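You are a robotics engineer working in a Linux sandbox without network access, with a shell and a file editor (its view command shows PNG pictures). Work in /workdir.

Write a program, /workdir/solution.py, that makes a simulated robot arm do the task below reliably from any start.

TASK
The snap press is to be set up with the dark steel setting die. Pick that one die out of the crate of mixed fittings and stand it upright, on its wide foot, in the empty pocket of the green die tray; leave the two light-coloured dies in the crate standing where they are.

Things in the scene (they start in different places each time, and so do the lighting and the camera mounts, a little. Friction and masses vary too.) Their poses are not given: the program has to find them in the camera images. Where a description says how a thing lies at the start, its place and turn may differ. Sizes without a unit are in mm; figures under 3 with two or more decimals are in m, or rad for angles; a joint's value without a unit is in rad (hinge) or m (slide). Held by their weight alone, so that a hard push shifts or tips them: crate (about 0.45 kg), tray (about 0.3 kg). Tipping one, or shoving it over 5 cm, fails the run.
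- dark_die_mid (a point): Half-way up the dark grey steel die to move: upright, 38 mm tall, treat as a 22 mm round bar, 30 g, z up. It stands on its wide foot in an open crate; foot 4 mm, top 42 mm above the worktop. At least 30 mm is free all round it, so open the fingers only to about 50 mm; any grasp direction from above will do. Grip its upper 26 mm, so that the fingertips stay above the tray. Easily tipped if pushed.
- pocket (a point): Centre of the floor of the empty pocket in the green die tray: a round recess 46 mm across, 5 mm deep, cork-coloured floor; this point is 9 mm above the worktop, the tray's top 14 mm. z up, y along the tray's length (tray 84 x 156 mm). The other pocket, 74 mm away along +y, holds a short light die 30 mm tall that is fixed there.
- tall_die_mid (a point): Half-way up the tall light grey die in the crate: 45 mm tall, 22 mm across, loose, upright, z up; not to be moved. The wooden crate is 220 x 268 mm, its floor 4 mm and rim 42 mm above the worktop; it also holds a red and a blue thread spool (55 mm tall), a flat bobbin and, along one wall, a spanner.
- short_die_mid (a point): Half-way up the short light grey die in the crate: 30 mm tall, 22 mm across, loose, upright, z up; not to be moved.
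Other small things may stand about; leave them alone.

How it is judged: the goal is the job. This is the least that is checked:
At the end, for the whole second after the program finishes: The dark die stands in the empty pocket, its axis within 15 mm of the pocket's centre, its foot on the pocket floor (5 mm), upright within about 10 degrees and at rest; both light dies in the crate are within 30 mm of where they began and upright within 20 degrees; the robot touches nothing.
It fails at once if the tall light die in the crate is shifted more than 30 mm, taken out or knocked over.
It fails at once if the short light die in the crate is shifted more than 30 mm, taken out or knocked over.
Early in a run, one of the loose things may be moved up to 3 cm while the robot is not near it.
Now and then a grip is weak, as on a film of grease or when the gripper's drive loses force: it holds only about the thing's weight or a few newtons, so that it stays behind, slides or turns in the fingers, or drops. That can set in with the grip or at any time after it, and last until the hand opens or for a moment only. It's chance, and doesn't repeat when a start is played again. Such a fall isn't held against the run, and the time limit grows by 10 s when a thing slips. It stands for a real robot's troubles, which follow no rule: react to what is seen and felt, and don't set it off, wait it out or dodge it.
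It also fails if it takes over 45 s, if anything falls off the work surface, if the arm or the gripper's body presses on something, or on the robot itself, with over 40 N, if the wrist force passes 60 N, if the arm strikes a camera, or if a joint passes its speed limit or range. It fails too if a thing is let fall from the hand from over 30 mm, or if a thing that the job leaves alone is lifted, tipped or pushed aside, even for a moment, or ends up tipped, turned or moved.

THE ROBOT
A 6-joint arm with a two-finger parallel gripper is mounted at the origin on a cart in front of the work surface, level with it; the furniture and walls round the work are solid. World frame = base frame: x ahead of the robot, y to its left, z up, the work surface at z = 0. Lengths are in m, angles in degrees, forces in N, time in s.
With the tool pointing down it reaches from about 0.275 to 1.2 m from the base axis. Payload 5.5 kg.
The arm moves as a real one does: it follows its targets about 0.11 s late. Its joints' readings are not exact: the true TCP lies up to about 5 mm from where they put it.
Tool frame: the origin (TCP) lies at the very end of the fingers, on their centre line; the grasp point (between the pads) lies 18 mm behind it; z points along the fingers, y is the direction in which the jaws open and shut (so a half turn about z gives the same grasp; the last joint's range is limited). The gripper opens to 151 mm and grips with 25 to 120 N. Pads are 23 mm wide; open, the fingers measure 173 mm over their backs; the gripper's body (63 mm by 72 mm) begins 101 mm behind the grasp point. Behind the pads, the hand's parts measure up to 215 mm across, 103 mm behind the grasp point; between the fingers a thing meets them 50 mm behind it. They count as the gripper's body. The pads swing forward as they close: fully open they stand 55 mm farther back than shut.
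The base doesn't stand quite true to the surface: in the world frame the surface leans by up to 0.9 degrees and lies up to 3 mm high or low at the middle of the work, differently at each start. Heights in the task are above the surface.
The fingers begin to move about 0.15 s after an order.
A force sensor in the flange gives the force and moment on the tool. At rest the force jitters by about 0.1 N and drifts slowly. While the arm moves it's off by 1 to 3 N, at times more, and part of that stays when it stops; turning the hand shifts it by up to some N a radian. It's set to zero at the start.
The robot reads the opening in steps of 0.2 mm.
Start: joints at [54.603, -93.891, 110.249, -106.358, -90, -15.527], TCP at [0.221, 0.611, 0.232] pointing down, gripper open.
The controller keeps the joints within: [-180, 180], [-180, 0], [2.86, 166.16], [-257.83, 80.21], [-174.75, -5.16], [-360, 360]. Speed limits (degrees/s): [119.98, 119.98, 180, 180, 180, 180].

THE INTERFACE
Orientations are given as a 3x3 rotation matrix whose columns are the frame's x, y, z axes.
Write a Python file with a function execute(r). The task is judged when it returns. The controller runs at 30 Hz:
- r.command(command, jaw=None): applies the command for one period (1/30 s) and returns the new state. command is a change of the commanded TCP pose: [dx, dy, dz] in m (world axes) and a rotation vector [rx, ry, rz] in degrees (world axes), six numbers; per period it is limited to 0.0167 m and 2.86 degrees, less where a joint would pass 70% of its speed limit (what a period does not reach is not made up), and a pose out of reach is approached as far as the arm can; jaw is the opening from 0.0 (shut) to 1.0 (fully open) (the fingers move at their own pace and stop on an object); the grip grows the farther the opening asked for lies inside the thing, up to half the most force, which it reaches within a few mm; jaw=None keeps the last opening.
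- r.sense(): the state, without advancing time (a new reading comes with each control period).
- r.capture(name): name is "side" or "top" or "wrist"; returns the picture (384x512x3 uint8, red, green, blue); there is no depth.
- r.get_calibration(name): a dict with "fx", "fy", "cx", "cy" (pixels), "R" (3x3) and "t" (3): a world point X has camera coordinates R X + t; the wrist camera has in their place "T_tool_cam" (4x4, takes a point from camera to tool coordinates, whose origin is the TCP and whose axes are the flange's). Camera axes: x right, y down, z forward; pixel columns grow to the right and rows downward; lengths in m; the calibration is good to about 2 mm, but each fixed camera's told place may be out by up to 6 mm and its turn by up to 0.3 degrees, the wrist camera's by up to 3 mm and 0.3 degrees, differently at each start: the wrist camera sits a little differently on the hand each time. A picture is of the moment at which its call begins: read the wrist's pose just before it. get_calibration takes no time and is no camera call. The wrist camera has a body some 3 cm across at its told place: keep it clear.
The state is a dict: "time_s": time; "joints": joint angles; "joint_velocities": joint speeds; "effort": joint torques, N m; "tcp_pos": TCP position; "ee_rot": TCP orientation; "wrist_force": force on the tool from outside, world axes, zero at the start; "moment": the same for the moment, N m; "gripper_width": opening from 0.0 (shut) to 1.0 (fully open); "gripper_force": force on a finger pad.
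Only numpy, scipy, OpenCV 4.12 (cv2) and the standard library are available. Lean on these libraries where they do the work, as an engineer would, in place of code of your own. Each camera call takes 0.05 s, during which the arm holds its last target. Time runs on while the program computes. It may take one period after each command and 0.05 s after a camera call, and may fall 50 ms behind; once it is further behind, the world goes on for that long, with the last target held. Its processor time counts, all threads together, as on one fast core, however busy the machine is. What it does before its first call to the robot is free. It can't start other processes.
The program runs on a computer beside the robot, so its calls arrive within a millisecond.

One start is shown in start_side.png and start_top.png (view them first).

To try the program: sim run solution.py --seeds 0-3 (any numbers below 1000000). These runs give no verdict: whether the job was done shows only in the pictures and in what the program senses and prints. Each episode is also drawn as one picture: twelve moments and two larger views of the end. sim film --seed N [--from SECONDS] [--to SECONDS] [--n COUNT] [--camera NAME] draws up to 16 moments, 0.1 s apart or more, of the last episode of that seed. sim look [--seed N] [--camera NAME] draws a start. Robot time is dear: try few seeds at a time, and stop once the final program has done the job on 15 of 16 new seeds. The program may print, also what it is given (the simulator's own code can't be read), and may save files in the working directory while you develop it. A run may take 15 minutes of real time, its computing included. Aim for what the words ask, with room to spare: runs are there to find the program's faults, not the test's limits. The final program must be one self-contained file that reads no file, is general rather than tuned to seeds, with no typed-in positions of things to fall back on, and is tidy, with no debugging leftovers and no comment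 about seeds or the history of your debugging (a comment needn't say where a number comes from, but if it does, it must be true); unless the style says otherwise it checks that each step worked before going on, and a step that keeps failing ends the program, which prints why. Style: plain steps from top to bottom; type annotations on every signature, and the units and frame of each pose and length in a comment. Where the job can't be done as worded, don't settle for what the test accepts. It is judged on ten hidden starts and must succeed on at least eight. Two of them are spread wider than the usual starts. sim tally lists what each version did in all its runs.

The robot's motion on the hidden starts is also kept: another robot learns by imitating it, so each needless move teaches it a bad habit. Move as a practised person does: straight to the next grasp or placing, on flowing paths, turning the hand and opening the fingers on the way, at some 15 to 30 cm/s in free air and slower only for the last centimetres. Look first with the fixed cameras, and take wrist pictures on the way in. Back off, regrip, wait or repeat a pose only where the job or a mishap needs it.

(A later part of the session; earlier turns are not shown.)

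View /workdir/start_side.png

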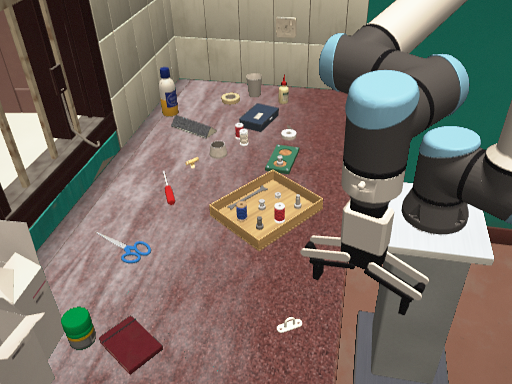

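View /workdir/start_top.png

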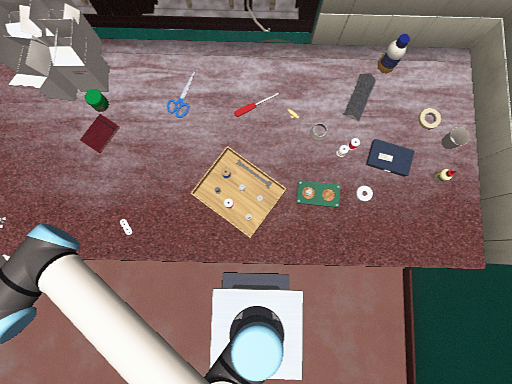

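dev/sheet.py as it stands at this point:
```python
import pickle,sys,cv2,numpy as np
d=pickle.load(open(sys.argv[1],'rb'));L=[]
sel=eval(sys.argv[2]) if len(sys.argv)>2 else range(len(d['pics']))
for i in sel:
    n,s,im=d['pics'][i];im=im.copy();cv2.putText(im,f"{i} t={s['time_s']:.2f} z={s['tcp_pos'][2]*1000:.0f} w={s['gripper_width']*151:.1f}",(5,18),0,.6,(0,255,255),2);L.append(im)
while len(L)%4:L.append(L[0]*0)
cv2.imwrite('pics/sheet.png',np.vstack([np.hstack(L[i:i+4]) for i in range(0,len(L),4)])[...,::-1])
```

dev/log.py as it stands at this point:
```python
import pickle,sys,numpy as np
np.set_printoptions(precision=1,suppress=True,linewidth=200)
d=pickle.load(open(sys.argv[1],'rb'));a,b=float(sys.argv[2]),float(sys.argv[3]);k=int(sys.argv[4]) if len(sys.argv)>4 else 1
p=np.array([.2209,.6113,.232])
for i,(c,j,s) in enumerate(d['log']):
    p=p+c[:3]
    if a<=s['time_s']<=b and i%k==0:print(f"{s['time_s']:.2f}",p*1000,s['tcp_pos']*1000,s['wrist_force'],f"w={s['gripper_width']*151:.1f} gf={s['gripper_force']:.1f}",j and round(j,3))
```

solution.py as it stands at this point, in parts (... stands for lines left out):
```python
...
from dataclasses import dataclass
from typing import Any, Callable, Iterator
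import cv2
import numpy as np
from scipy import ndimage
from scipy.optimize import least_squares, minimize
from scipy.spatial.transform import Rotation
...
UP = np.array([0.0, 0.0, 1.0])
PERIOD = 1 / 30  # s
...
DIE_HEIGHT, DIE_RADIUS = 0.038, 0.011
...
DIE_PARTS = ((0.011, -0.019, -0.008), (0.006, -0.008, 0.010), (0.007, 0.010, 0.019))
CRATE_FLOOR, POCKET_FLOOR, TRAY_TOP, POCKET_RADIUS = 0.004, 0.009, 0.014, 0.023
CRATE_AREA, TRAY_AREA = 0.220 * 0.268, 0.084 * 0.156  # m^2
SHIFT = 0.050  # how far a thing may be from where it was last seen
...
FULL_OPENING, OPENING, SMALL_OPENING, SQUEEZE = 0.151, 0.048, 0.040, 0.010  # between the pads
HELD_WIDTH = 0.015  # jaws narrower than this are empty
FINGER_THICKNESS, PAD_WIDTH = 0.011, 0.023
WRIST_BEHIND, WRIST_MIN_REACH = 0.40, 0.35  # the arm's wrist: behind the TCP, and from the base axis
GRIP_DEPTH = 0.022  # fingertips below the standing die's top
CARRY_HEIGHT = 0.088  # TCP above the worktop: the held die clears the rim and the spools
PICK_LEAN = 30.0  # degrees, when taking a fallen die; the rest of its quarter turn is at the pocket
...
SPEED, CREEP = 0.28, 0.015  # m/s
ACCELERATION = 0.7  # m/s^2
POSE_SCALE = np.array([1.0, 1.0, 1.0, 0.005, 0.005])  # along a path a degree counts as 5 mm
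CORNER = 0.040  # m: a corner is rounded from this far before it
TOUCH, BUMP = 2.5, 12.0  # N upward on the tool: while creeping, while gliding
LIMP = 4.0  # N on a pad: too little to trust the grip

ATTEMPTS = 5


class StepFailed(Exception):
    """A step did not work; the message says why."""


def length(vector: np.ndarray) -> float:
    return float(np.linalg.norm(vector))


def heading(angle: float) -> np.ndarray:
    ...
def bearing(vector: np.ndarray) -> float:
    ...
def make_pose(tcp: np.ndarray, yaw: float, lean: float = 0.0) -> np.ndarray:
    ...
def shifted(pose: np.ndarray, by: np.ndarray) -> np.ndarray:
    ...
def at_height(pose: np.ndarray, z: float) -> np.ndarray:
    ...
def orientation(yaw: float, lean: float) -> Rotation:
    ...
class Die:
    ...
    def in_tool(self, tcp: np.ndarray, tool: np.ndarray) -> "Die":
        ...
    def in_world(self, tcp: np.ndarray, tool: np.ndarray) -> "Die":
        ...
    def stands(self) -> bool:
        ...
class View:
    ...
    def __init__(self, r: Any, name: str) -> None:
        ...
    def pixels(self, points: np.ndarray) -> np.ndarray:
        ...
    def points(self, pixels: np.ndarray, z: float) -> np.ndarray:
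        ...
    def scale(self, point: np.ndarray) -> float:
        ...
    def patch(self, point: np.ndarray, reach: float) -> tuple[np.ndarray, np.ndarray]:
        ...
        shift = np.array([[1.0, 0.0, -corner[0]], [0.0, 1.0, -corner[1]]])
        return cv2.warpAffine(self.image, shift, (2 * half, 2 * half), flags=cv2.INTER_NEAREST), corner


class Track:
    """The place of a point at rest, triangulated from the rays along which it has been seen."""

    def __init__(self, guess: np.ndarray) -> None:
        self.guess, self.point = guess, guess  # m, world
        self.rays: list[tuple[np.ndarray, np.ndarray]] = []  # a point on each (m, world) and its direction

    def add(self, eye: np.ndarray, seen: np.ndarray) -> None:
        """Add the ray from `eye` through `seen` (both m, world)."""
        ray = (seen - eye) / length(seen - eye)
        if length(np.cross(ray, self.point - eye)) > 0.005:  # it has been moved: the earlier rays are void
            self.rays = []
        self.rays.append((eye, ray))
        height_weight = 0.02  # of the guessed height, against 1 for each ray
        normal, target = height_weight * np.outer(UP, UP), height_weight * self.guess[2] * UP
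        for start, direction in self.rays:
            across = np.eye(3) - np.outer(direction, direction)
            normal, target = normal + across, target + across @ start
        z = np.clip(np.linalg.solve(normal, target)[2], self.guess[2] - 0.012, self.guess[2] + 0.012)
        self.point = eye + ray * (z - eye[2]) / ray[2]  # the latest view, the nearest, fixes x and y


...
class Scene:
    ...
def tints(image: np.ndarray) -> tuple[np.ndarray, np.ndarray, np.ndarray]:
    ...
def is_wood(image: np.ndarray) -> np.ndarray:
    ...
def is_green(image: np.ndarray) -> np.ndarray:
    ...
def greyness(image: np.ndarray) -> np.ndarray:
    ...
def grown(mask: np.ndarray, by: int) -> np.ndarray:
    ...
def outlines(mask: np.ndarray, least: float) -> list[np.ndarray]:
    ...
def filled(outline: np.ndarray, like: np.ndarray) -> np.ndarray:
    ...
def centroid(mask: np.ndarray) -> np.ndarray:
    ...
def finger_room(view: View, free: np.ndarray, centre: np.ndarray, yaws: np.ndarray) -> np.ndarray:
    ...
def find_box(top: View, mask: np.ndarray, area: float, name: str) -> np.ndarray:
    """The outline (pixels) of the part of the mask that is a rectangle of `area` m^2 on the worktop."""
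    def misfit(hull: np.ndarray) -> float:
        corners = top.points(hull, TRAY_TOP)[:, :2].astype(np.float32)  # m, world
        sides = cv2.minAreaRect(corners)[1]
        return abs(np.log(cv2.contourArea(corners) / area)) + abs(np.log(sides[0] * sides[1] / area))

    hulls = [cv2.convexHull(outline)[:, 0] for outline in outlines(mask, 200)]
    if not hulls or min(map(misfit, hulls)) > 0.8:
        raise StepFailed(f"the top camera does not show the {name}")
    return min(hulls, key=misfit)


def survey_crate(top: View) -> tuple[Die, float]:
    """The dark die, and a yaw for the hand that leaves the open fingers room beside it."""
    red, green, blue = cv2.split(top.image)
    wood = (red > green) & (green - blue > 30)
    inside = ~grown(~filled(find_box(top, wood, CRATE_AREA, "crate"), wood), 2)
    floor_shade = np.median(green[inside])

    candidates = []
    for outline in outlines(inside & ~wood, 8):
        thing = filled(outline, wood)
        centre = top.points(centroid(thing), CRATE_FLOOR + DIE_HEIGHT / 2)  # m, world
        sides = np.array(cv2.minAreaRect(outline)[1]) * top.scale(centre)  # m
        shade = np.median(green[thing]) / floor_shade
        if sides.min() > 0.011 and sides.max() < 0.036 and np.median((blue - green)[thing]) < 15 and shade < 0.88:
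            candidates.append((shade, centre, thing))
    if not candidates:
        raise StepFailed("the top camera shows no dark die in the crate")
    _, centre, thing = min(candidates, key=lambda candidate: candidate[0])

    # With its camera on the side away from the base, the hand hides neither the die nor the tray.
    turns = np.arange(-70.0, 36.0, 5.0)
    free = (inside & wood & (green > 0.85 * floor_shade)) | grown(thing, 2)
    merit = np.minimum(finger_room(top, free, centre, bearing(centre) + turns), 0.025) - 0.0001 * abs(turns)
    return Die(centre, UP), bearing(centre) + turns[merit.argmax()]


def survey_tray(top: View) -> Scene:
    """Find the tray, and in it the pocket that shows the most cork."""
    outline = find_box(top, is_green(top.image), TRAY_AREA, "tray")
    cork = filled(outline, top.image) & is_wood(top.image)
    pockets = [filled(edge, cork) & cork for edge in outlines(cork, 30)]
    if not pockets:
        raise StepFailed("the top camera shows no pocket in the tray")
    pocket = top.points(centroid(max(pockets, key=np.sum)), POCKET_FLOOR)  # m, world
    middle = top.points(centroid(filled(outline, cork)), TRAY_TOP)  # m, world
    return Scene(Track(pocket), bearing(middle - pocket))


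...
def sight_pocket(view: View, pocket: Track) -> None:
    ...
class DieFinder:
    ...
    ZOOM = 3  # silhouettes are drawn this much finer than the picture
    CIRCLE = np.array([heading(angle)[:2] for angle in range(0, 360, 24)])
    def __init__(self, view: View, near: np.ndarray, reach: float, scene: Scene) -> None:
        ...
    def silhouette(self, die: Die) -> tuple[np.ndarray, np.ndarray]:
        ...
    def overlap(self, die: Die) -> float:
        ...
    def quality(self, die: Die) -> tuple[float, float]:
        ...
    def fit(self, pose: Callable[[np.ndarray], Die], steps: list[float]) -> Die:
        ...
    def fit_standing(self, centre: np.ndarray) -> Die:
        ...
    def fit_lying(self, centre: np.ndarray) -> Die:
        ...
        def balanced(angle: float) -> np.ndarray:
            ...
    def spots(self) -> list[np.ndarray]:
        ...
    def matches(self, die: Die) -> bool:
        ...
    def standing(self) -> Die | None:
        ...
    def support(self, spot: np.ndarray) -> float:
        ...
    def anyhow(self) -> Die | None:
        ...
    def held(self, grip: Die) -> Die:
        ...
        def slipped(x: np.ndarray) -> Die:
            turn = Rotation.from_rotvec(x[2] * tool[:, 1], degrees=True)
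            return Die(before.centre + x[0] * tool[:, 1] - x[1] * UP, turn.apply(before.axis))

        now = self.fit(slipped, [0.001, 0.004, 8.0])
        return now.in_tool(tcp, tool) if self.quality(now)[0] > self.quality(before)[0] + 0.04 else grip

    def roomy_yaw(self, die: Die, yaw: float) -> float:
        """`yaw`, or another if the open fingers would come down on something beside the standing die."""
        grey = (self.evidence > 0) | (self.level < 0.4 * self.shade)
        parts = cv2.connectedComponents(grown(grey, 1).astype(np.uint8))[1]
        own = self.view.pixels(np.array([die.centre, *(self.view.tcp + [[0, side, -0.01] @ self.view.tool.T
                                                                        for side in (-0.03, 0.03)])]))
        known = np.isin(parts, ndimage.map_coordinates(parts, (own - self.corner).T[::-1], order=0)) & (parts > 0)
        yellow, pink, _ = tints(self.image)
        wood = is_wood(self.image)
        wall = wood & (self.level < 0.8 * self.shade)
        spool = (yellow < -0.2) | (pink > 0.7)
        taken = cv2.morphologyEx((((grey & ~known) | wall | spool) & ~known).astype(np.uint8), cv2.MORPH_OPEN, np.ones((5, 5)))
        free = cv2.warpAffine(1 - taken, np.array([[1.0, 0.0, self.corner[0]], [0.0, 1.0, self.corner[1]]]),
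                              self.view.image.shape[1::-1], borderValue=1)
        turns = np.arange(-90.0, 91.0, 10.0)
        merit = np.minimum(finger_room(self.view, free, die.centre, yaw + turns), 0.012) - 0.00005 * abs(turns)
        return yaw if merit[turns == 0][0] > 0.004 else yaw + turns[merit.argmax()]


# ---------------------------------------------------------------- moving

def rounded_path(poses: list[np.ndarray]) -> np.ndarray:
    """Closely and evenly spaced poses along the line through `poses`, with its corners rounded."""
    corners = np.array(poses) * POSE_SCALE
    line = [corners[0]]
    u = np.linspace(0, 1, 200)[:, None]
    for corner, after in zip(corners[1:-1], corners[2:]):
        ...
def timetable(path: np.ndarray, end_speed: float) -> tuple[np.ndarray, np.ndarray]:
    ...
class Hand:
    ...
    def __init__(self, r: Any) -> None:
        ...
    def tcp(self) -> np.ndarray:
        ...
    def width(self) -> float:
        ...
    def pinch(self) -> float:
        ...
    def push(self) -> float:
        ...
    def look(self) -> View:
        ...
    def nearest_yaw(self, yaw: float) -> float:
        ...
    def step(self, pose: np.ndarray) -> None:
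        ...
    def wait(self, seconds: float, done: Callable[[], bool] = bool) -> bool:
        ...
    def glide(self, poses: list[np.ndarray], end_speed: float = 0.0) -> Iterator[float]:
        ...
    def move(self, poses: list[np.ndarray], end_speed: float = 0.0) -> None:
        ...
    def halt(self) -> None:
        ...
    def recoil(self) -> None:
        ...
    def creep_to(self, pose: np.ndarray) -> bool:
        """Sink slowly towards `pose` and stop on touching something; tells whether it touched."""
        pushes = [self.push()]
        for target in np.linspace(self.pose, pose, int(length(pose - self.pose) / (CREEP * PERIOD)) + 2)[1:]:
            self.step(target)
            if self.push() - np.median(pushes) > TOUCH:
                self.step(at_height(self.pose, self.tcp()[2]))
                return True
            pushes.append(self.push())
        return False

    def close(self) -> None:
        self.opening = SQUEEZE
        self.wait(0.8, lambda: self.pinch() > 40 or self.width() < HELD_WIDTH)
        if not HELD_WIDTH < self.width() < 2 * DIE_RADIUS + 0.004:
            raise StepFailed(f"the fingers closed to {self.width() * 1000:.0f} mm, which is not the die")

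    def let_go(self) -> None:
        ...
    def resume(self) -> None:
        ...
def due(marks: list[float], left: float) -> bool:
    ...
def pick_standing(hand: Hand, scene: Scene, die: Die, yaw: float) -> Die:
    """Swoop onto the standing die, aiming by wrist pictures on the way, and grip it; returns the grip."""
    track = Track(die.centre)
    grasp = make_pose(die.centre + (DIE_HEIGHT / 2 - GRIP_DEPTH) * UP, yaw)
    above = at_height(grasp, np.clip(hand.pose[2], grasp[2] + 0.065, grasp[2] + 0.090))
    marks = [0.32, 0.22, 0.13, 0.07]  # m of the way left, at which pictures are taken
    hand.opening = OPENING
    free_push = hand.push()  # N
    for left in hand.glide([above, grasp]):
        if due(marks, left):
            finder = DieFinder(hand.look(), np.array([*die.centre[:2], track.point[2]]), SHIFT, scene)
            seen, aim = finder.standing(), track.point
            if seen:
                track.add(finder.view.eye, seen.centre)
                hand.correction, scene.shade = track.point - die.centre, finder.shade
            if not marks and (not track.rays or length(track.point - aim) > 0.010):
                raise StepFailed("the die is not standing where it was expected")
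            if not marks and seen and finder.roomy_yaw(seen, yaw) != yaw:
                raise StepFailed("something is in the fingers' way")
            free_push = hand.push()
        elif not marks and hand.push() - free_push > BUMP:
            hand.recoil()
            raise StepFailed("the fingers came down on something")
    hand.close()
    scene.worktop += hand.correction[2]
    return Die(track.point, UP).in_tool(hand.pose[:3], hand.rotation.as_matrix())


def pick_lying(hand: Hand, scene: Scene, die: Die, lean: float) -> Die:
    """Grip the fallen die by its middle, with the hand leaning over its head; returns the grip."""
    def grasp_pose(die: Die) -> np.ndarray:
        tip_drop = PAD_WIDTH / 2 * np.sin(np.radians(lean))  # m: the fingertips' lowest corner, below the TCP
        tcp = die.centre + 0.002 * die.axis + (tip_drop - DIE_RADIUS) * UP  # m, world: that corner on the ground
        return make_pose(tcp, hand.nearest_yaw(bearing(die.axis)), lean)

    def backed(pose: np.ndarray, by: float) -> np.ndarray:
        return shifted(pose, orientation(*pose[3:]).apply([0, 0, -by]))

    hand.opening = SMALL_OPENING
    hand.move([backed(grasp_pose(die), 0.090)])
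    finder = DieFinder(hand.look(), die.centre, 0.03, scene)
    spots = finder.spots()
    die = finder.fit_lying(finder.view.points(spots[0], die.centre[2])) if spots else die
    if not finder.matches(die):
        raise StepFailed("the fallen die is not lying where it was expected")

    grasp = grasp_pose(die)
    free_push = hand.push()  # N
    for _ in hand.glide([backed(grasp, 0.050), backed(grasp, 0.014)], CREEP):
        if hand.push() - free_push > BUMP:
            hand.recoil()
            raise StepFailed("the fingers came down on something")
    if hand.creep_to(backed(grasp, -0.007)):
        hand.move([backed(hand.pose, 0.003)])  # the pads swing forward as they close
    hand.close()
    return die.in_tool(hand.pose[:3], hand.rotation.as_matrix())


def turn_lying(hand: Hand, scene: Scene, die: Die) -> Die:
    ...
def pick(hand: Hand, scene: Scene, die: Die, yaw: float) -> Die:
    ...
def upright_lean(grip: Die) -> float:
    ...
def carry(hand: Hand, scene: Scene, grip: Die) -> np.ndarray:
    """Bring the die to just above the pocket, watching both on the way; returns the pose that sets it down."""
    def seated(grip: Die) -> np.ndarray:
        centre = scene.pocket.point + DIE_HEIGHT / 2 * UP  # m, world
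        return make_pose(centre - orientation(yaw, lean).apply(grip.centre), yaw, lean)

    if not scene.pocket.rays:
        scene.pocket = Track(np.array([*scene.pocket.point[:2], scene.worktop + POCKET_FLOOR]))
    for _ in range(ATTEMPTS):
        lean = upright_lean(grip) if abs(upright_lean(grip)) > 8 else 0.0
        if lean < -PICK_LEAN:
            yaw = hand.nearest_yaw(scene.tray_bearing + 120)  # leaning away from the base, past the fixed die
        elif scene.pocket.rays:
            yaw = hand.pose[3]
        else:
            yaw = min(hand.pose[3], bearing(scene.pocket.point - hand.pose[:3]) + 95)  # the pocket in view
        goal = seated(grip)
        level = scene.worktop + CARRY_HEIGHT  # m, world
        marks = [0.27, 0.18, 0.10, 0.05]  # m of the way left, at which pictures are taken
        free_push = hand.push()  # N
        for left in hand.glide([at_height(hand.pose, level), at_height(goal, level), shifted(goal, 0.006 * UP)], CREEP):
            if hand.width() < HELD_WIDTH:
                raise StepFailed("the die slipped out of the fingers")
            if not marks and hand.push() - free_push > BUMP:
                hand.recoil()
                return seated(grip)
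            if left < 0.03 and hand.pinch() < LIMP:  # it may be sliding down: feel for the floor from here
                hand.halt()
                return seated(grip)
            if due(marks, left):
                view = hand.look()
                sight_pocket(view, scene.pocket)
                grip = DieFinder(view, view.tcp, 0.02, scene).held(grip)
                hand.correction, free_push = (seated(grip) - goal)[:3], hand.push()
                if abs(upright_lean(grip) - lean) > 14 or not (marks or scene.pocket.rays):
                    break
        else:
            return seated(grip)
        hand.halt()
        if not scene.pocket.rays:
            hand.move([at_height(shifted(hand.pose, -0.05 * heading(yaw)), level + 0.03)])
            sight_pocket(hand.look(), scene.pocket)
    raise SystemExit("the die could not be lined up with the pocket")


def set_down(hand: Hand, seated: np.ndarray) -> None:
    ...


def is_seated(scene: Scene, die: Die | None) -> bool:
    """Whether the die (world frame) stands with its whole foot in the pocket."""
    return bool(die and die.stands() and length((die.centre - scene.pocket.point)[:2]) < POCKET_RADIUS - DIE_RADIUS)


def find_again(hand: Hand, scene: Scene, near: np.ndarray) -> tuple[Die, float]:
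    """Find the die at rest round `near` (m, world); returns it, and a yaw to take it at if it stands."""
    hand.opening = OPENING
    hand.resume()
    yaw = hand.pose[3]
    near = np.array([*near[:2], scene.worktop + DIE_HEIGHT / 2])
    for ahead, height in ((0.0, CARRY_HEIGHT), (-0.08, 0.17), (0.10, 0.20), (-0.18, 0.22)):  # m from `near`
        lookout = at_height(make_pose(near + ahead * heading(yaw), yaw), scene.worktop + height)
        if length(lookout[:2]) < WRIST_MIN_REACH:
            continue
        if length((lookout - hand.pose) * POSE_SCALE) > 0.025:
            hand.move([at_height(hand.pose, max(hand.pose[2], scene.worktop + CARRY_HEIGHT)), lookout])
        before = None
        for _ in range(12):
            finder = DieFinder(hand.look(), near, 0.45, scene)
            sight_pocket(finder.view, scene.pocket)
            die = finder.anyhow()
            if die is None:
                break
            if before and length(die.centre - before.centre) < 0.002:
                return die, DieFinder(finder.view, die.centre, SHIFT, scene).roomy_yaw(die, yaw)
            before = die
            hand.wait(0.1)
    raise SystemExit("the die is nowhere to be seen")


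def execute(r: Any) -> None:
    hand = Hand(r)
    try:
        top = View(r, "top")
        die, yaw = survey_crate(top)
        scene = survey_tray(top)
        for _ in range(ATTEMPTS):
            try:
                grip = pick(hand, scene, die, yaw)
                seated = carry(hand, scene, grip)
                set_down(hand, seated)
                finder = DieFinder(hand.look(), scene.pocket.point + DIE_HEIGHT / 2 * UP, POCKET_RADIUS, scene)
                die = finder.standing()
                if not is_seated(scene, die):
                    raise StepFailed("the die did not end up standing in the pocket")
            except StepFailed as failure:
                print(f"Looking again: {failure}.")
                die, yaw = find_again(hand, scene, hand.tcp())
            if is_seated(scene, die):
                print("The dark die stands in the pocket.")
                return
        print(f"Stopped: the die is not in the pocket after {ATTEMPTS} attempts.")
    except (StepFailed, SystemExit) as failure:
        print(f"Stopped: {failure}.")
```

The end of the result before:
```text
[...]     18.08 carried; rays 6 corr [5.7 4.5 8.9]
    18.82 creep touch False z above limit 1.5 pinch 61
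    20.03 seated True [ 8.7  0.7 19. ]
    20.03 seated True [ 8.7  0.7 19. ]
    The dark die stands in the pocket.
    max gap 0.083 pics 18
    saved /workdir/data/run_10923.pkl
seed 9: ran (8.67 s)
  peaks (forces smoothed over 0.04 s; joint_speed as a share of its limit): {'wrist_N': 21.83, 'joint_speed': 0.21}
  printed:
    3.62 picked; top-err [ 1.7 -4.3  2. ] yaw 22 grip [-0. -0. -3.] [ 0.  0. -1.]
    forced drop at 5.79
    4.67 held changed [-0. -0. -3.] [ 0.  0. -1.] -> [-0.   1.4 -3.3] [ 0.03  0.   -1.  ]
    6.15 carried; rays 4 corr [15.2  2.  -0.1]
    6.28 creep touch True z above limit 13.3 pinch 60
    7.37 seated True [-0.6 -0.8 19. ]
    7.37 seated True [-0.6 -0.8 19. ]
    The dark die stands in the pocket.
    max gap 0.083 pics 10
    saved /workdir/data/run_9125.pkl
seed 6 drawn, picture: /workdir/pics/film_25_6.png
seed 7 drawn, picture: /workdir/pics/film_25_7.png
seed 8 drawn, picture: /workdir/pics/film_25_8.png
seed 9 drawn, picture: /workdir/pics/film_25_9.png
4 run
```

```bash
cd /workdir; python3 dev/sheet.py data/run_10923.pkl "range(10,18)"; cp pics/sheet.png pics/a.png;python3 dev/sheet.py data/run_12512.pkl "range(10,18)"; python3 -c "
import cv2,numpy as np;cv2.imwrite('pics/sheet.png',np.vstack([cv2.imread('pics/a.png'),cv2.imread('pics/sheet.png')]))"; python3 dev/log.py data/run_10923.pkl 14.2 15.0;  python3 dev/log.py data/run_12512.pkl 14.1 14.9
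```

View /workdir/pics/sheet.png

View /workdir/pics/film_25_8.png

```text
14.22 [ 556.8 -335.5    6. ] [ 557.  -336.2    7.3] [ 5.4 10.5  3.1] w=40.1 gf=0.0 0.265
14.25 [ 556.7 -335.3    5.6] [ 556.9 -336.     6.9] [ 5.  10.5  2.9] w=40.1 gf=0.0 0.265
14.28 [ 556.7 -335.     5.2] [ 556.9 -335.7    6.5] [ 5.1 10.3  3.3] w=40.1 gf=0.0 0.265
14.32 [ 556.7 -334.8    4.8] [ 556.8 -335.5    6.1] [ 5.4 10.5  3.3] w=40.1 gf=0.0 0.265
14.35 [ 556.6 -334.6    4.3] [ 556.8 -335.3    5.6] [ 4.9 10.5  3.3] w=40.1 gf=0.0 0.265
14.38 [ 556.6 -334.3    3.9] [ 556.8 -335.     5.2] [ 5.4 10.5  3.1] w=40.1 gf=0.0 0.265
14.42 [ 556.5 -334.1    3.5] [ 556.7 -334.8    4.8] [ 5.1 10.2  2.7] w=40.1 gf=0.0 0.265
14.45 [ 556.5 -334.1    3.5] [ 556.7 -334.5    4.4] [ 5.3 10.3  3.3] w=40.1 gf=0.0 0.066
14.48 [ 556.5 -334.1    3.5] [ 556.6 -334.3    4. ] [ 5.1 10.7  2.7] w=40.1 gf=0.0 0.066
14.52 [ 556.5 -334.1    3.5] [ 556.6 -334.2    3.7] [ 5.1 10.7  2.9] w=40.1 gf=0.0 0.066
14.55 [ 556.5 -334.1    3.5] [ 556.6 -334.1    3.6] [ 4.8 10.6  3. ] w=40.1 gf=0.0 0.066
14.58 [ 556.5 -334.1    3.5] [ 556.6 -334.     3.5] [ 5.1 10.6  2.8] w=38.5 gf=0.0 0.066
14.62 [ 556.5 -334.1    3.5] [ 556.5 -334.     3.5] [2.6 9.8 6.4] w=33.6 gf=1.9 0.066
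14.65 [ 556.5 -334.1    3.5] [ 556.3 -334.1    3.6] [-4.9  7.9 19.9] w=28.5 gf=8.6 0.066
14.68 [ 556.5 -334.1    3.5] [ 556.2 -334.3    3.9] [-5.2  8.4 25.3] w=23.5 gf=11.2 0.066
14.72 [ 556.5 -334.1    3.5] [ 556.3 -334.5    4.2] [-7.   7.5 38.4] w=18.8 gf=48.5 0.066
14.75 [ 556.5 -334.1    4.1] [ 556.5 -334.7    4.5] [-4.1  9.  26.2] w=17.9 gf=60.7 0.066
14.78 [ 556.5 -334.1    5.1] [ 556.4 -334.6    4.6] [-3.4  8.8 22.7] w=17.9 gf=59.8 0.066
14.82 [ 556.5 -334.1    7. ] [ 556.4 -334.6    4.8] [-1.1  8.3 14.7] w=17.9 gf=59.5 0.066
14.85 [ 556.5 -334.1    9.7] [ 556.5 -334.5    5.2] [3.5 9.  3.8] w=17.7 gf=60.7 0.066
14.88 [ 556.5 -334.1   13.1] [ 556.5 -334.3    6.2] [ 4.7 10.2  0.2] w=17.7 gf=60.9 0.066
14.92 [ 556.5 -334.1   17.3] [ 556.4 -334.     7.8] [ 4.9 10.   1.1] w=17.7 gf=60.9 0.066
14.95 [ 556.5 -334.1   22.3] [ 556.4 -333.9   10.4] [ 4.6 10.7  1.5] w=17.7 gf=60.9 0.066
14.98 [ 556.5 -334.1   28.1] [ 556.3 -333.8   13.7] [ 4.7 10.6  1.4] w=17.7 gf=60.9 0.066
14.12 [ 483.9 -150.4   18.9] [ 483.9 -151.2   20.2] [-4.9 -4.7 -1.4] w=40.1 gf=0.0 0.265
14.15 [ 483.9 -150.2   18.5] [ 483.9 -150.9   19.8] [-5.  -5.  -1.2] w=40.1 gf=0.0 0.265
14.18 [ 483.9 -149.9   18. ] [ 483.9 -150.7   19.3] [-5.1 -5.2 -1. ] w=40.1 gf=0.0 0.265
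14.22 [ 483.9 -149.7   17.6] [ 483.9 -150.4   18.9] [-5.5 -5.  -1. ] w=40.1 gf=0.0 0.265
14.25 [ 483.9 -149.5   17.2] [ 483.9 -150.2   18.5] [-5.1 -5.2 -1.1] w=40.1 gf=0.0 0.265
14.28 [ 483.9 -149.2   16.8] [ 483.9 -149.9   18.1] [-5.1 -4.7 -1.2] w=40.1 gf=0.0 0.265
14.32 [ 483.9 -149.    16.3] [ 483.9 -149.7   17.6] [-5.2 -4.9 -1.2] w=40.1 gf=0.0 0.265
14.35 [ 483.9 -149.    16.3] [ 483.9 -149.5   17.2] [-4.6 -5.2 -1.4] w=40.1 gf=0.0 0.066
14.38 [ 483.9 -149.    16.3] [ 483.9 -149.2   16.8] [-4.8 -4.7 -1.8] w=40.1 gf=0.0 0.066
14.42 [ 483.9 -149.    16.3] [ 483.9 -149.1   16.6] [-4.7 -4.7 -1.7] w=40.1 gf=0.0 0.066
14.45 [ 483.9 -149.    16.3] [ 483.9 -149.    16.5] [-4.8 -4.8 -1.9] w=40.1 gf=0.0 0.066
14.48 [ 483.9 -149.    16.3] [ 483.9 -148.9   16.4] [-4.9 -4.9 -1.6] w=38.5 gf=0.0 0.066
14.52 [ 483.9 -149.    16.3] [ 483.9 -148.9   16.4] [-6.  -5.1 -0.4] w=33.6 gf=0.6 0.066
14.55 [ 483.9 -149.    16.3] [ 483.9 -149.    16.4] [-7.5 -5.8  7.7] w=28.3 gf=5.1 0.066
14.58 [ 483.9 -149.    16.3] [ 484.  -149.1   16.6] [-9.  -6.6 17.4] w=23.2 gf=10.1 0.066
14.62 [ 483.9 -149.    16.3] [ 484.3 -149.3   16.9] [-12.4  -7.4  32.1] w=18.8 gf=53.7 0.066
14.65 [ 483.9 -149.    17. ] [ 484.4 -149.5   17.1] [-9.9 -5.1 21.7] w=17.9 gf=61.7 0.066
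14.68 [ 483.9 -149.    17.9] [ 484.4 -149.5   17.2] [-8.8 -5.7 17.7] w=17.9 gf=60.9 0.066
14.72 [ 483.9 -149.    19.8] [ 484.3 -149.4   17.4] [-6.8 -5.6  9.5] w=17.9 gf=61.1 0.066
14.75 [ 483.9 -149.    22.4] [ 484.2 -149.3   17.9] [-5.1 -5.5  0. ] w=17.9 gf=60.9 0.066
14.78 [ 483.9 -149.    25.9] [ 484.  -149.1   18.9] [-5.3 -4.8 -3.2] w=17.7 gf=60.9 0.066
14.82 [ 483.9 -149.    30.1] [ 483.8 -148.9   20.7] [-4.6 -4.4 -3. ] w=17.7 gf=60.9 0.066
14.85 [ 483.9 -149.    35. ] [ 483.7 -148.8   23.2] [-4.2 -4.6 -3. ] w=17.7 gf=60.9 0.066
14.88 [ 483.9 -149.    40.7] [ 483.7 -148.7   26.5] [-4.8 -4.3 -2.9] w=17.7 gf=60.9 0.066
```

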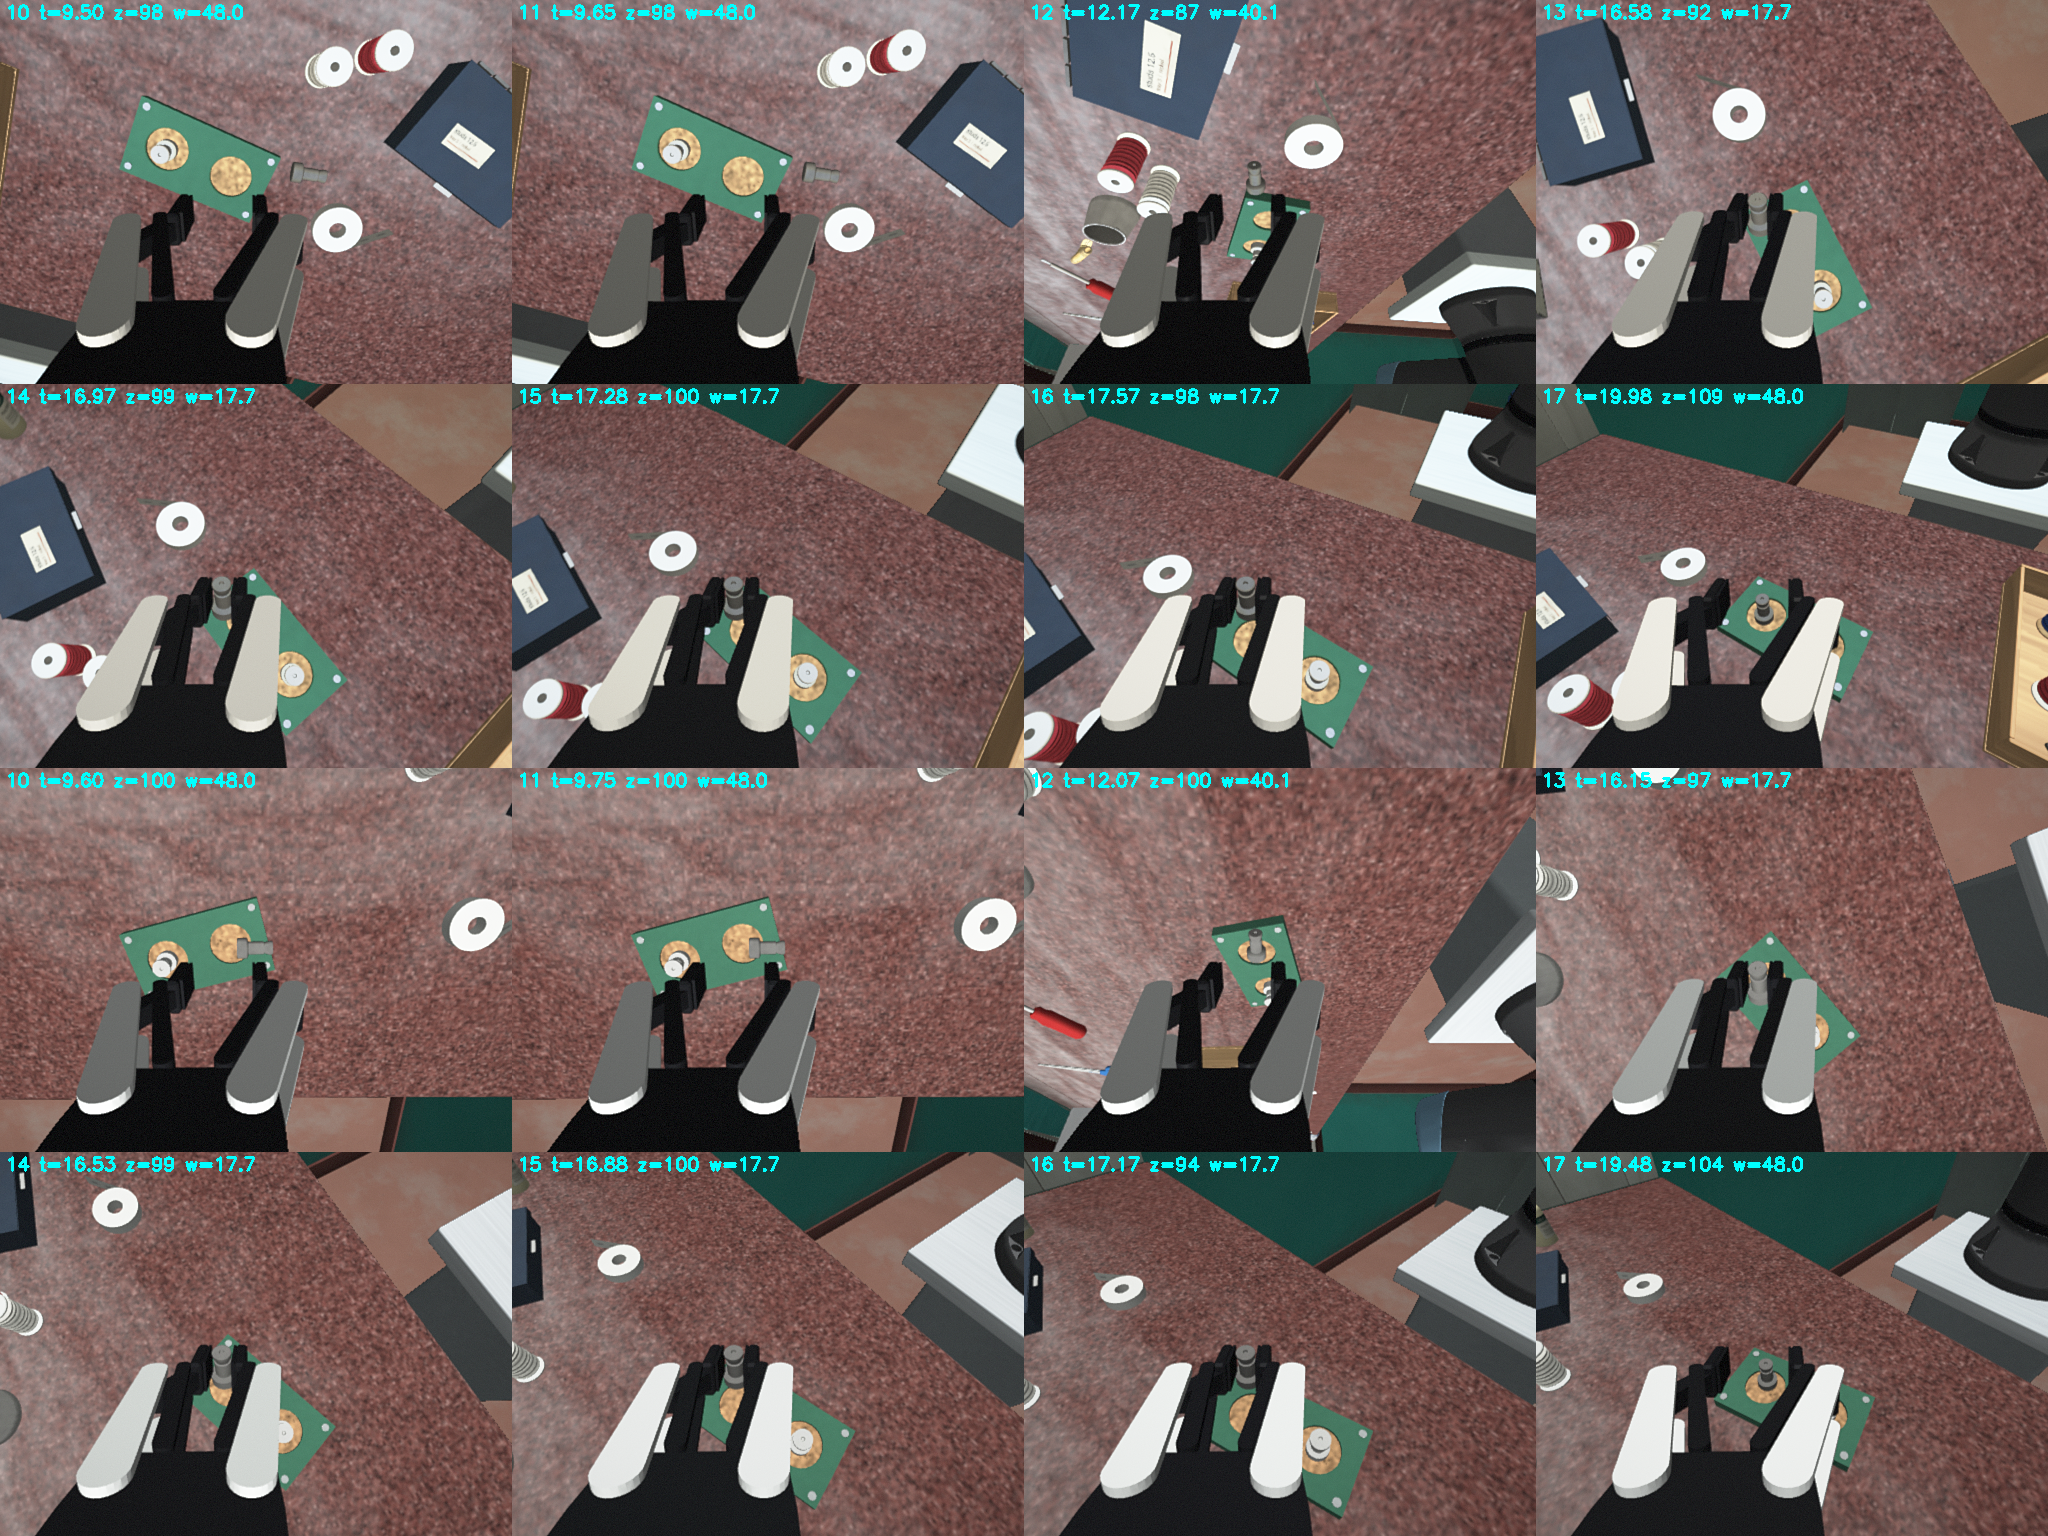

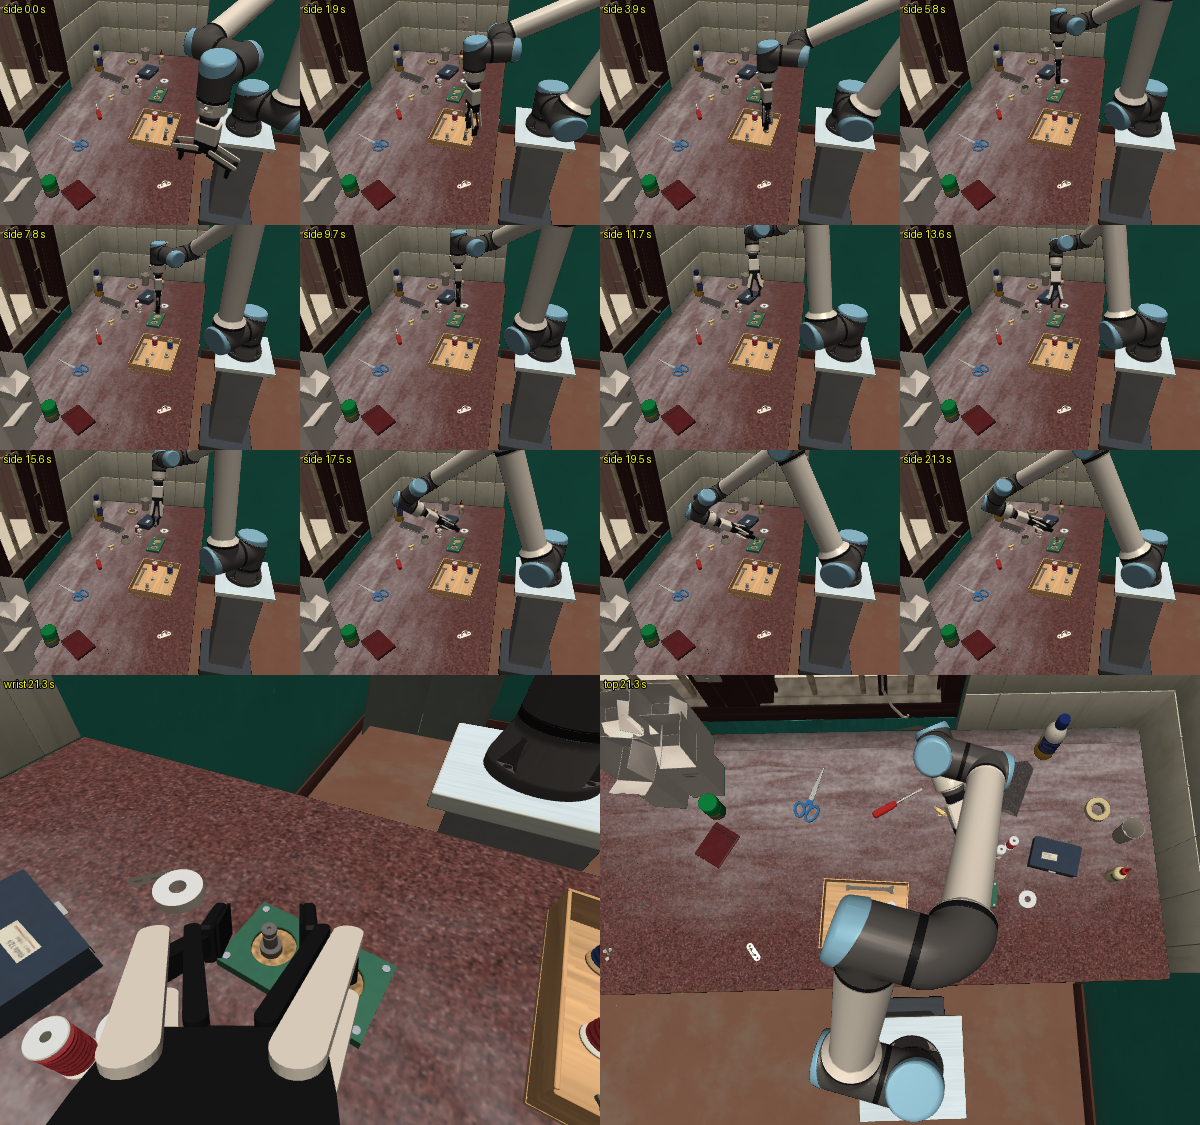

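```bash
cd /workdir; python3 - <<'E'
t=open('solution.py').read()
def rep(a,b):
    global t
    assert t.count(a)==1,(t.count(a),a)
    t=t.replace(a,b)
rep('''    """A step did not work; the message says why."""
''','''    """A step did not work and may be tried again; the message says why."""


class CannotGoOn(Exception):
    """The job has to end here; the message says why."""
''')
for m in('does not show the {name}','shows no dark die','shows no pocket'):
    i=t.index(m);j=t.rindex('StepFailed',0,i);t=t[:j]+'CannotGoOn'+t[j+10:]
t=t.replace('raise SystemExit','raise CannotGoOn')
rep('except (StepFailed, SystemExit) as','except CannotGoOn as')
rep('''        if sides.min() > 0.011 and sides.max() < 0.036 and np.median((blue - green)[thing]) < 15 and shade < 0.88:
''','''        compact = sides.min() > 0.011 and sides.max() < 0.036 and thing.sum() > 0.85 * cv2.contourArea(cv2.convexHull(outline))
        if compact and np.median((blue - green)[thing]) < 15 and shade < 0.92:
''')
rep("x[0] * tool[:, 1] - x[1] * UP,","x[0] * tool[:, 1] - x[1] * before.axis,")
a=t.index('    def roomy_yaw');b=t.index('# ---------------------------------------------------------------- moving')
t=t[:a]+'''    def roomy_yaw(self, die: Die, yaw: float) -> float:
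        """`yaw`, or another if the open fingers would come down on something beside the standing die."""
        view = self.view
        grey = grown((self.evidence > 0) | (self.level < 0.4 * self.shade), 1)
        parts = cv2.connectedComponents(grey.astype(np.uint8))[1]
        fingers = view.tcp + np.array([[0, -0.03, -0.01], [0, 0.03, -0.01]]) @ view.tool.T  # m, world
        own = view.pixels(np.vstack([die.centre, fingers])) - self.corner
        other_grey = grey & ~np.isin(parts, ndimage.map_coordinates(parts, own.T[::-1], order=0))
        yellow, pink, _ = tints(self.image)
        wall = is_wood(self.image) & (self.level < 0.8 * self.shade)
        thread = (yellow < -0.2) | (pink > 0.7)
        taken = cv2.morphologyEx((other_grey | (wall | thread) & ~grey).astype(np.uint8), cv2.MORPH_OPEN, np.ones((5, 5)))
        back = np.array([[1.0, 0.0, self.corner[0]], [0.0, 1.0, self.corner[1]]])
        free = cv2.warpAffine(taken, back, view.image.shape[1::-1]) == 0
        if finger_room(view, free, die.centre, np.array([yaw]))[0] > 0.003:
            return yaw
        turns = np.arange(-90.0, 91.0, 10.0)
        merit = np.minimum(finger_room(view, free, die.centre, yaw + turns), 0.012) - 0.00005 * abs(turns)
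        return yaw + turns[merit.argmax()]


'''+t[b:]
rep('''            self.step(target)
            if self.push()''','''            self.step(target)
            self.check_hold()
            if self.push()''')
rep('''    def close(self)''','''    def check_hold(self) -> None:
        if self.width() < HELD_WIDTH:
            raise StepFailed("the die slipped out of the fingers")

    def close(self)''')
rep('''            if hand.width() < HELD_WIDTH:
                raise StepFailed("the die slipped out of the fingers")
            if not marks and''','''            hand.check_hold()
            if not marks and''')
rep('''            seen, aim = finder.standing(), track.point
''','''            seen, aim, scene.shade = finder.standing(), track.point, finder.shade
''')
rep("hand.correction, scene.shade = track.point - die.centre, finder.shade","hand.correction = track.point - die.centre")
a=t.index('    hand.opening = SMALL_OPENING');b=t.index('    grasp = grasp_pose(die)\n')
t=t[:a]+'''    def sighted(die: Die) -> Die:
        finder = DieFinder(hand.look(), die.centre, 0.03, scene)
        fits = (finder.fit_lying(finder.view.points(spot, die.centre[2])) for spot in finder.spots())
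        seen = next(filter(finder.matches, fits), None)
        if seen is None:
            raise StepFailed("the fallen die is not lying where it was expected")
        track.add(finder.view.eye, seen.centre)
        return Die(track.point, seen.axis)

    track = Track(die.centre, moved=0.012)
    die = sighted(die)
    hand.opening = SMALL_OPENING
    hand.move([backed(grasp_pose(die), 0.090)])
    die = sighted(die)

'''+t[b:]
rep('''[backed(grasp, 0.050), backed(grasp, 0.014)]''','''[backed(grasp, 0.050), backed(grasp, 0.008)]''')
rep('''    if hand.creep_to(backed(grasp, -0.007)):
        hand.move([backed(hand.pose, 0.003)])''','''    if hand.creep_to(backed(grasp, -0.001)):
        hand.move([backed(hand.pose, 0.005)])''')
rep('''    def __init__(self, guess: np.ndarray) -> None:
''','''    def __init__(self, guess: np.ndarray, moved: float = 0.005) -> None:
        self.moved = moved  # m: a ray that misses the point by more shows that it has been moved
''')
rep('''> 0.005:  # it has been moved: the earlier rays are void''','''> self.moved:''')
rep('''def find_again(hand: Hand, scene: Scene, near: np.ndarray) -> tuple[Die, float]:
    """Find the die at rest round `near` (m, world); returns it, and a yaw to take it at if it stands."""''','''def find_again(hand: Hand, scene: Scene) -> tuple[Die, float]:
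    """Find the die at rest round the hand; returns it, and a yaw to take it at if it stands."""''')
rep("near = np.array([*near[:2], scene.worktop + DIE_HEIGHT / 2])","near = np.array([*hand.pose[:2], scene.worktop + DIE_HEIGHT / 2])  # m, world")
rep("find_again(hand, scene, hand.tcp())","find_again(hand, scene)")
open('solution.py','w').write(t)
E
cat > dev/margins.py <<'E'
import sys,glob,pickle,time;sys.path.insert(0,'/workdir');import solution as s,numpy as np,cv2
class F:
    def __init__(q,d,i):q.d=d;q.p=d['pics'][i]
    def get_calibration(q,n):return q.d['cal'][n]
    def sense(q):return q.p[1]
    def capture(q,n):return q.p[2]
fr=s.finger_room
last=[]
def spy(*a):
    v=fr(*a);last.append(v);return v
s.finger_room=spy
for f in sorted(glob.glob('data/run*')):
    d=pickle.load(open(f,'rb'));top=s.View(F(d,0),'top');die,yaw=s.survey_crate(top);sc=s.survey_tray(top)
    red,green,blue=cv2.split(top.image);wood=(red>green)&(green-blue>30);inside=~s.grown(~s.filled(s.find_box(top,wood,s.CRATE_AREA,''),wood),2);L=[]
    for o in s.outlines(inside&~wood,8):
        th=s.filled(o,wood);sh=np.median(green[th])/np.median(green[inside]);sd=np.array(cv2.minAreaRect(o)[1])*3.6
        if sd.max()<45:L.append((round(float(sh),2),sorted(sd.round().astype(int).tolist()),round(th.sum()/cv2.contourArea(cv2.convexHull(o)),2).item(),int(np.median((blue-green)[th]))))
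    print(f[9:-4],sorted(L)[:3])
    out=[]
    for i in range(1,5):
        v=s.View(F(d,i),'wrist');t=time.process_time();q=s.DieFinder(v,die.centre,s.SHIFT,sc);k=q.standing();t=time.process_time()-t
        if not k:out.append('--');continue
        big=s.DieFinder(v,die.centre,.15,sc);g=cv2.morphologyEx((big.evidence>.1).astype(np.uint8),cv2.MORPH_OPEN,np.ones((3,3)));R=[]
        for o in s.outlines(g,150):
            if max(cv2.minAreaRect(o)[1])<50:R.append(np.percentile(big.level[s.filled(o,g)],85)/q.shade)
        out.append(f"q{np.round(q.quality(k),2)} r{np.round(sorted(R)[:2],2)} {t*1000:.0f}ms")
        if i==4:last.clear();out.append((q.roomy_yaw(k,yaw)==yaw,(last[0]*1000).round()))
    print('    ',*out)
E
python3 dev/margins.py
```

```text
10923 [(0.54, [18, 18], 1.38, 4), (0.99, [18, 22], 1.35, 1), (1.03, [18, 18], 1.39, 6)]
     q[ 0.85 -0.98] r[0.92 1.46] 7ms q[ 0.88 -0.99] r[0.22 0.91] 5ms q[ 0.91 -0.98] r[0.91 1.5 ] 6ms q[ 0.91 -0.98] r[0.9 1.5] 5ms (np.True_, array([11.], dtype=float32))
12512 [(0.38, [13, 28], 1.14, 47), (0.55, [20, 23], 1.29, 1), (0.94, [22, 25], 1.29, 2)]
     q[ 0.9  -0.96] r[0.94 1.55] 5ms q[ 0.96 -0.93] r[0.94 0.95] 5ms q[ 0.99 -0.88] r[0.95 1.58] 6ms q[ 0.98 -0.89] r[0.93 0.97] 6ms (np.True_, array([31.], dtype=float32))
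30677 [(0.2, [21, 30], 0.81, 19), (0.5, [18, 18], 1.4, 2), (0.92, [18, 18], 1.4, 1)]
     q[ 0.93 -0.98] r[0.92 1.48] 5ms q[ 0.95 -0.97] r[0.18 0.92] 5ms q[ 0.96 -0.97] r[0.12 0.91] 6ms q[ 0.97 -0.95] r[0.91 0.91] 6ms (np.True_, array([25.], dtype=float32))
38770 [(0.39, [16, 31], 0.98, 30), (0.61, [18, 22], 1.35, 1), (1.07, [18, 25], 1.29, 1)]
     q[ 0.92 -0.99] r[1.03 1.56] 5ms q[ 0.94 -0.98] r[1.01 1.02] 5ms q[ 0.95 -0.98] r[1.02 1.06] 5ms q[ 0.95 -0.97] r[1.01 1.05] 6ms (np.True_, array([19.], dtype=float32))
43119 [(0.3, [18, 28], 1.12, 33), (0.58, [18, 22], 1.3, 0), (0.96, [22, 22], 1.3, 3)]
     q[ 0.96 -0.95] r[0.96 1.47] 5ms q[ 0.98 -0.95] r[0.95 1.49] 6ms q[ 0.98 -0.96] r[0.94 1.52] 5ms q[ 0.98 -0.95] r[0.93 1.54] 5ms (np.True_, array([17.], dtype=float32))
598 [(0.3, [17, 31], 1.0, 34), (0.64, [18, 20], 1.33, 1), (0.99, [18, 18], 1.4, 0)]
     q[ 0.94 -0.97] r[1.   1.55] 6ms q[ 0.98 -0.96] r[1.01 1.6 ] 6ms q[ 0.98 -0.95] r[0.97 0.98] 6ms q[ 0.99 -0.94] r[1.  1.6] 6ms (np.True_, array([17.], dtype=float32))
63302 [(0.3, [19, 34], 0.92, 39), (0.57, [18, 20], 1.32, -1), (0.94, [22, 22], 1.26, -3)]
     q[ 0.72 -1.  ] r[0.86 0.92] 5ms q[ 0.78 -0.99] r[0.86 0.95] 5ms q[ 0.85 -0.98] r[0.68 0.85] 6ms q[ 0.9  -0.99] r[0.94 1.5 ] 6ms (np.True_, array([21.], dtype=float32))
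86874 [(0.29, [12, 29], 1.06, 45), (0.58, [18, 22], 1.33, 3), (0.97, [18, 22], 1.33, 4)]
     q[ 0.79 -0.98] r[0.92 1.38] 5ms q[ 0.85 -0.99] r[0.9  1.37] 5ms q[ 0.89 -0.86] r[0.91 1.35] 5ms q[ 0.91 -0.97] r[0.91 1.35] 6ms (np.True_, array([19.], dtype=float32))
9125 [(0.31, [17, 31], 1.05, 30), (0.6, [20, 23], 1.27, 5), (1.03, [22, 22], 1.25, 5)]
     q[ 0.88 -0.98] r[1.03 1.59] 5ms q[ 0.87 -0.98] r[1.04 1.08] 6ms q[ 0.92 -0.98] r[0.34 1.04] 6ms q[ 0.9  -0.98] r[1.02 1.04] 6ms (np.True_, array([36.], dtype=float32))
91885 [(0.28, [18, 30], 1.06, 45), (0.55, [18, 22], 1.36, 3), (1.05, [20, 23], 1.3, 1)]
     q[ 0.88 -0.97] r[0.95 1.52] 6ms q[ 0.97 -0.94] r[0.95 1.53] 6ms q[ 0.98 -0.97] r[0.95 1.05] 5ms q[ 0.94 -0.98] r[0.94 0.94] 6ms (np.True_, array([31.], dtype=float32))
```

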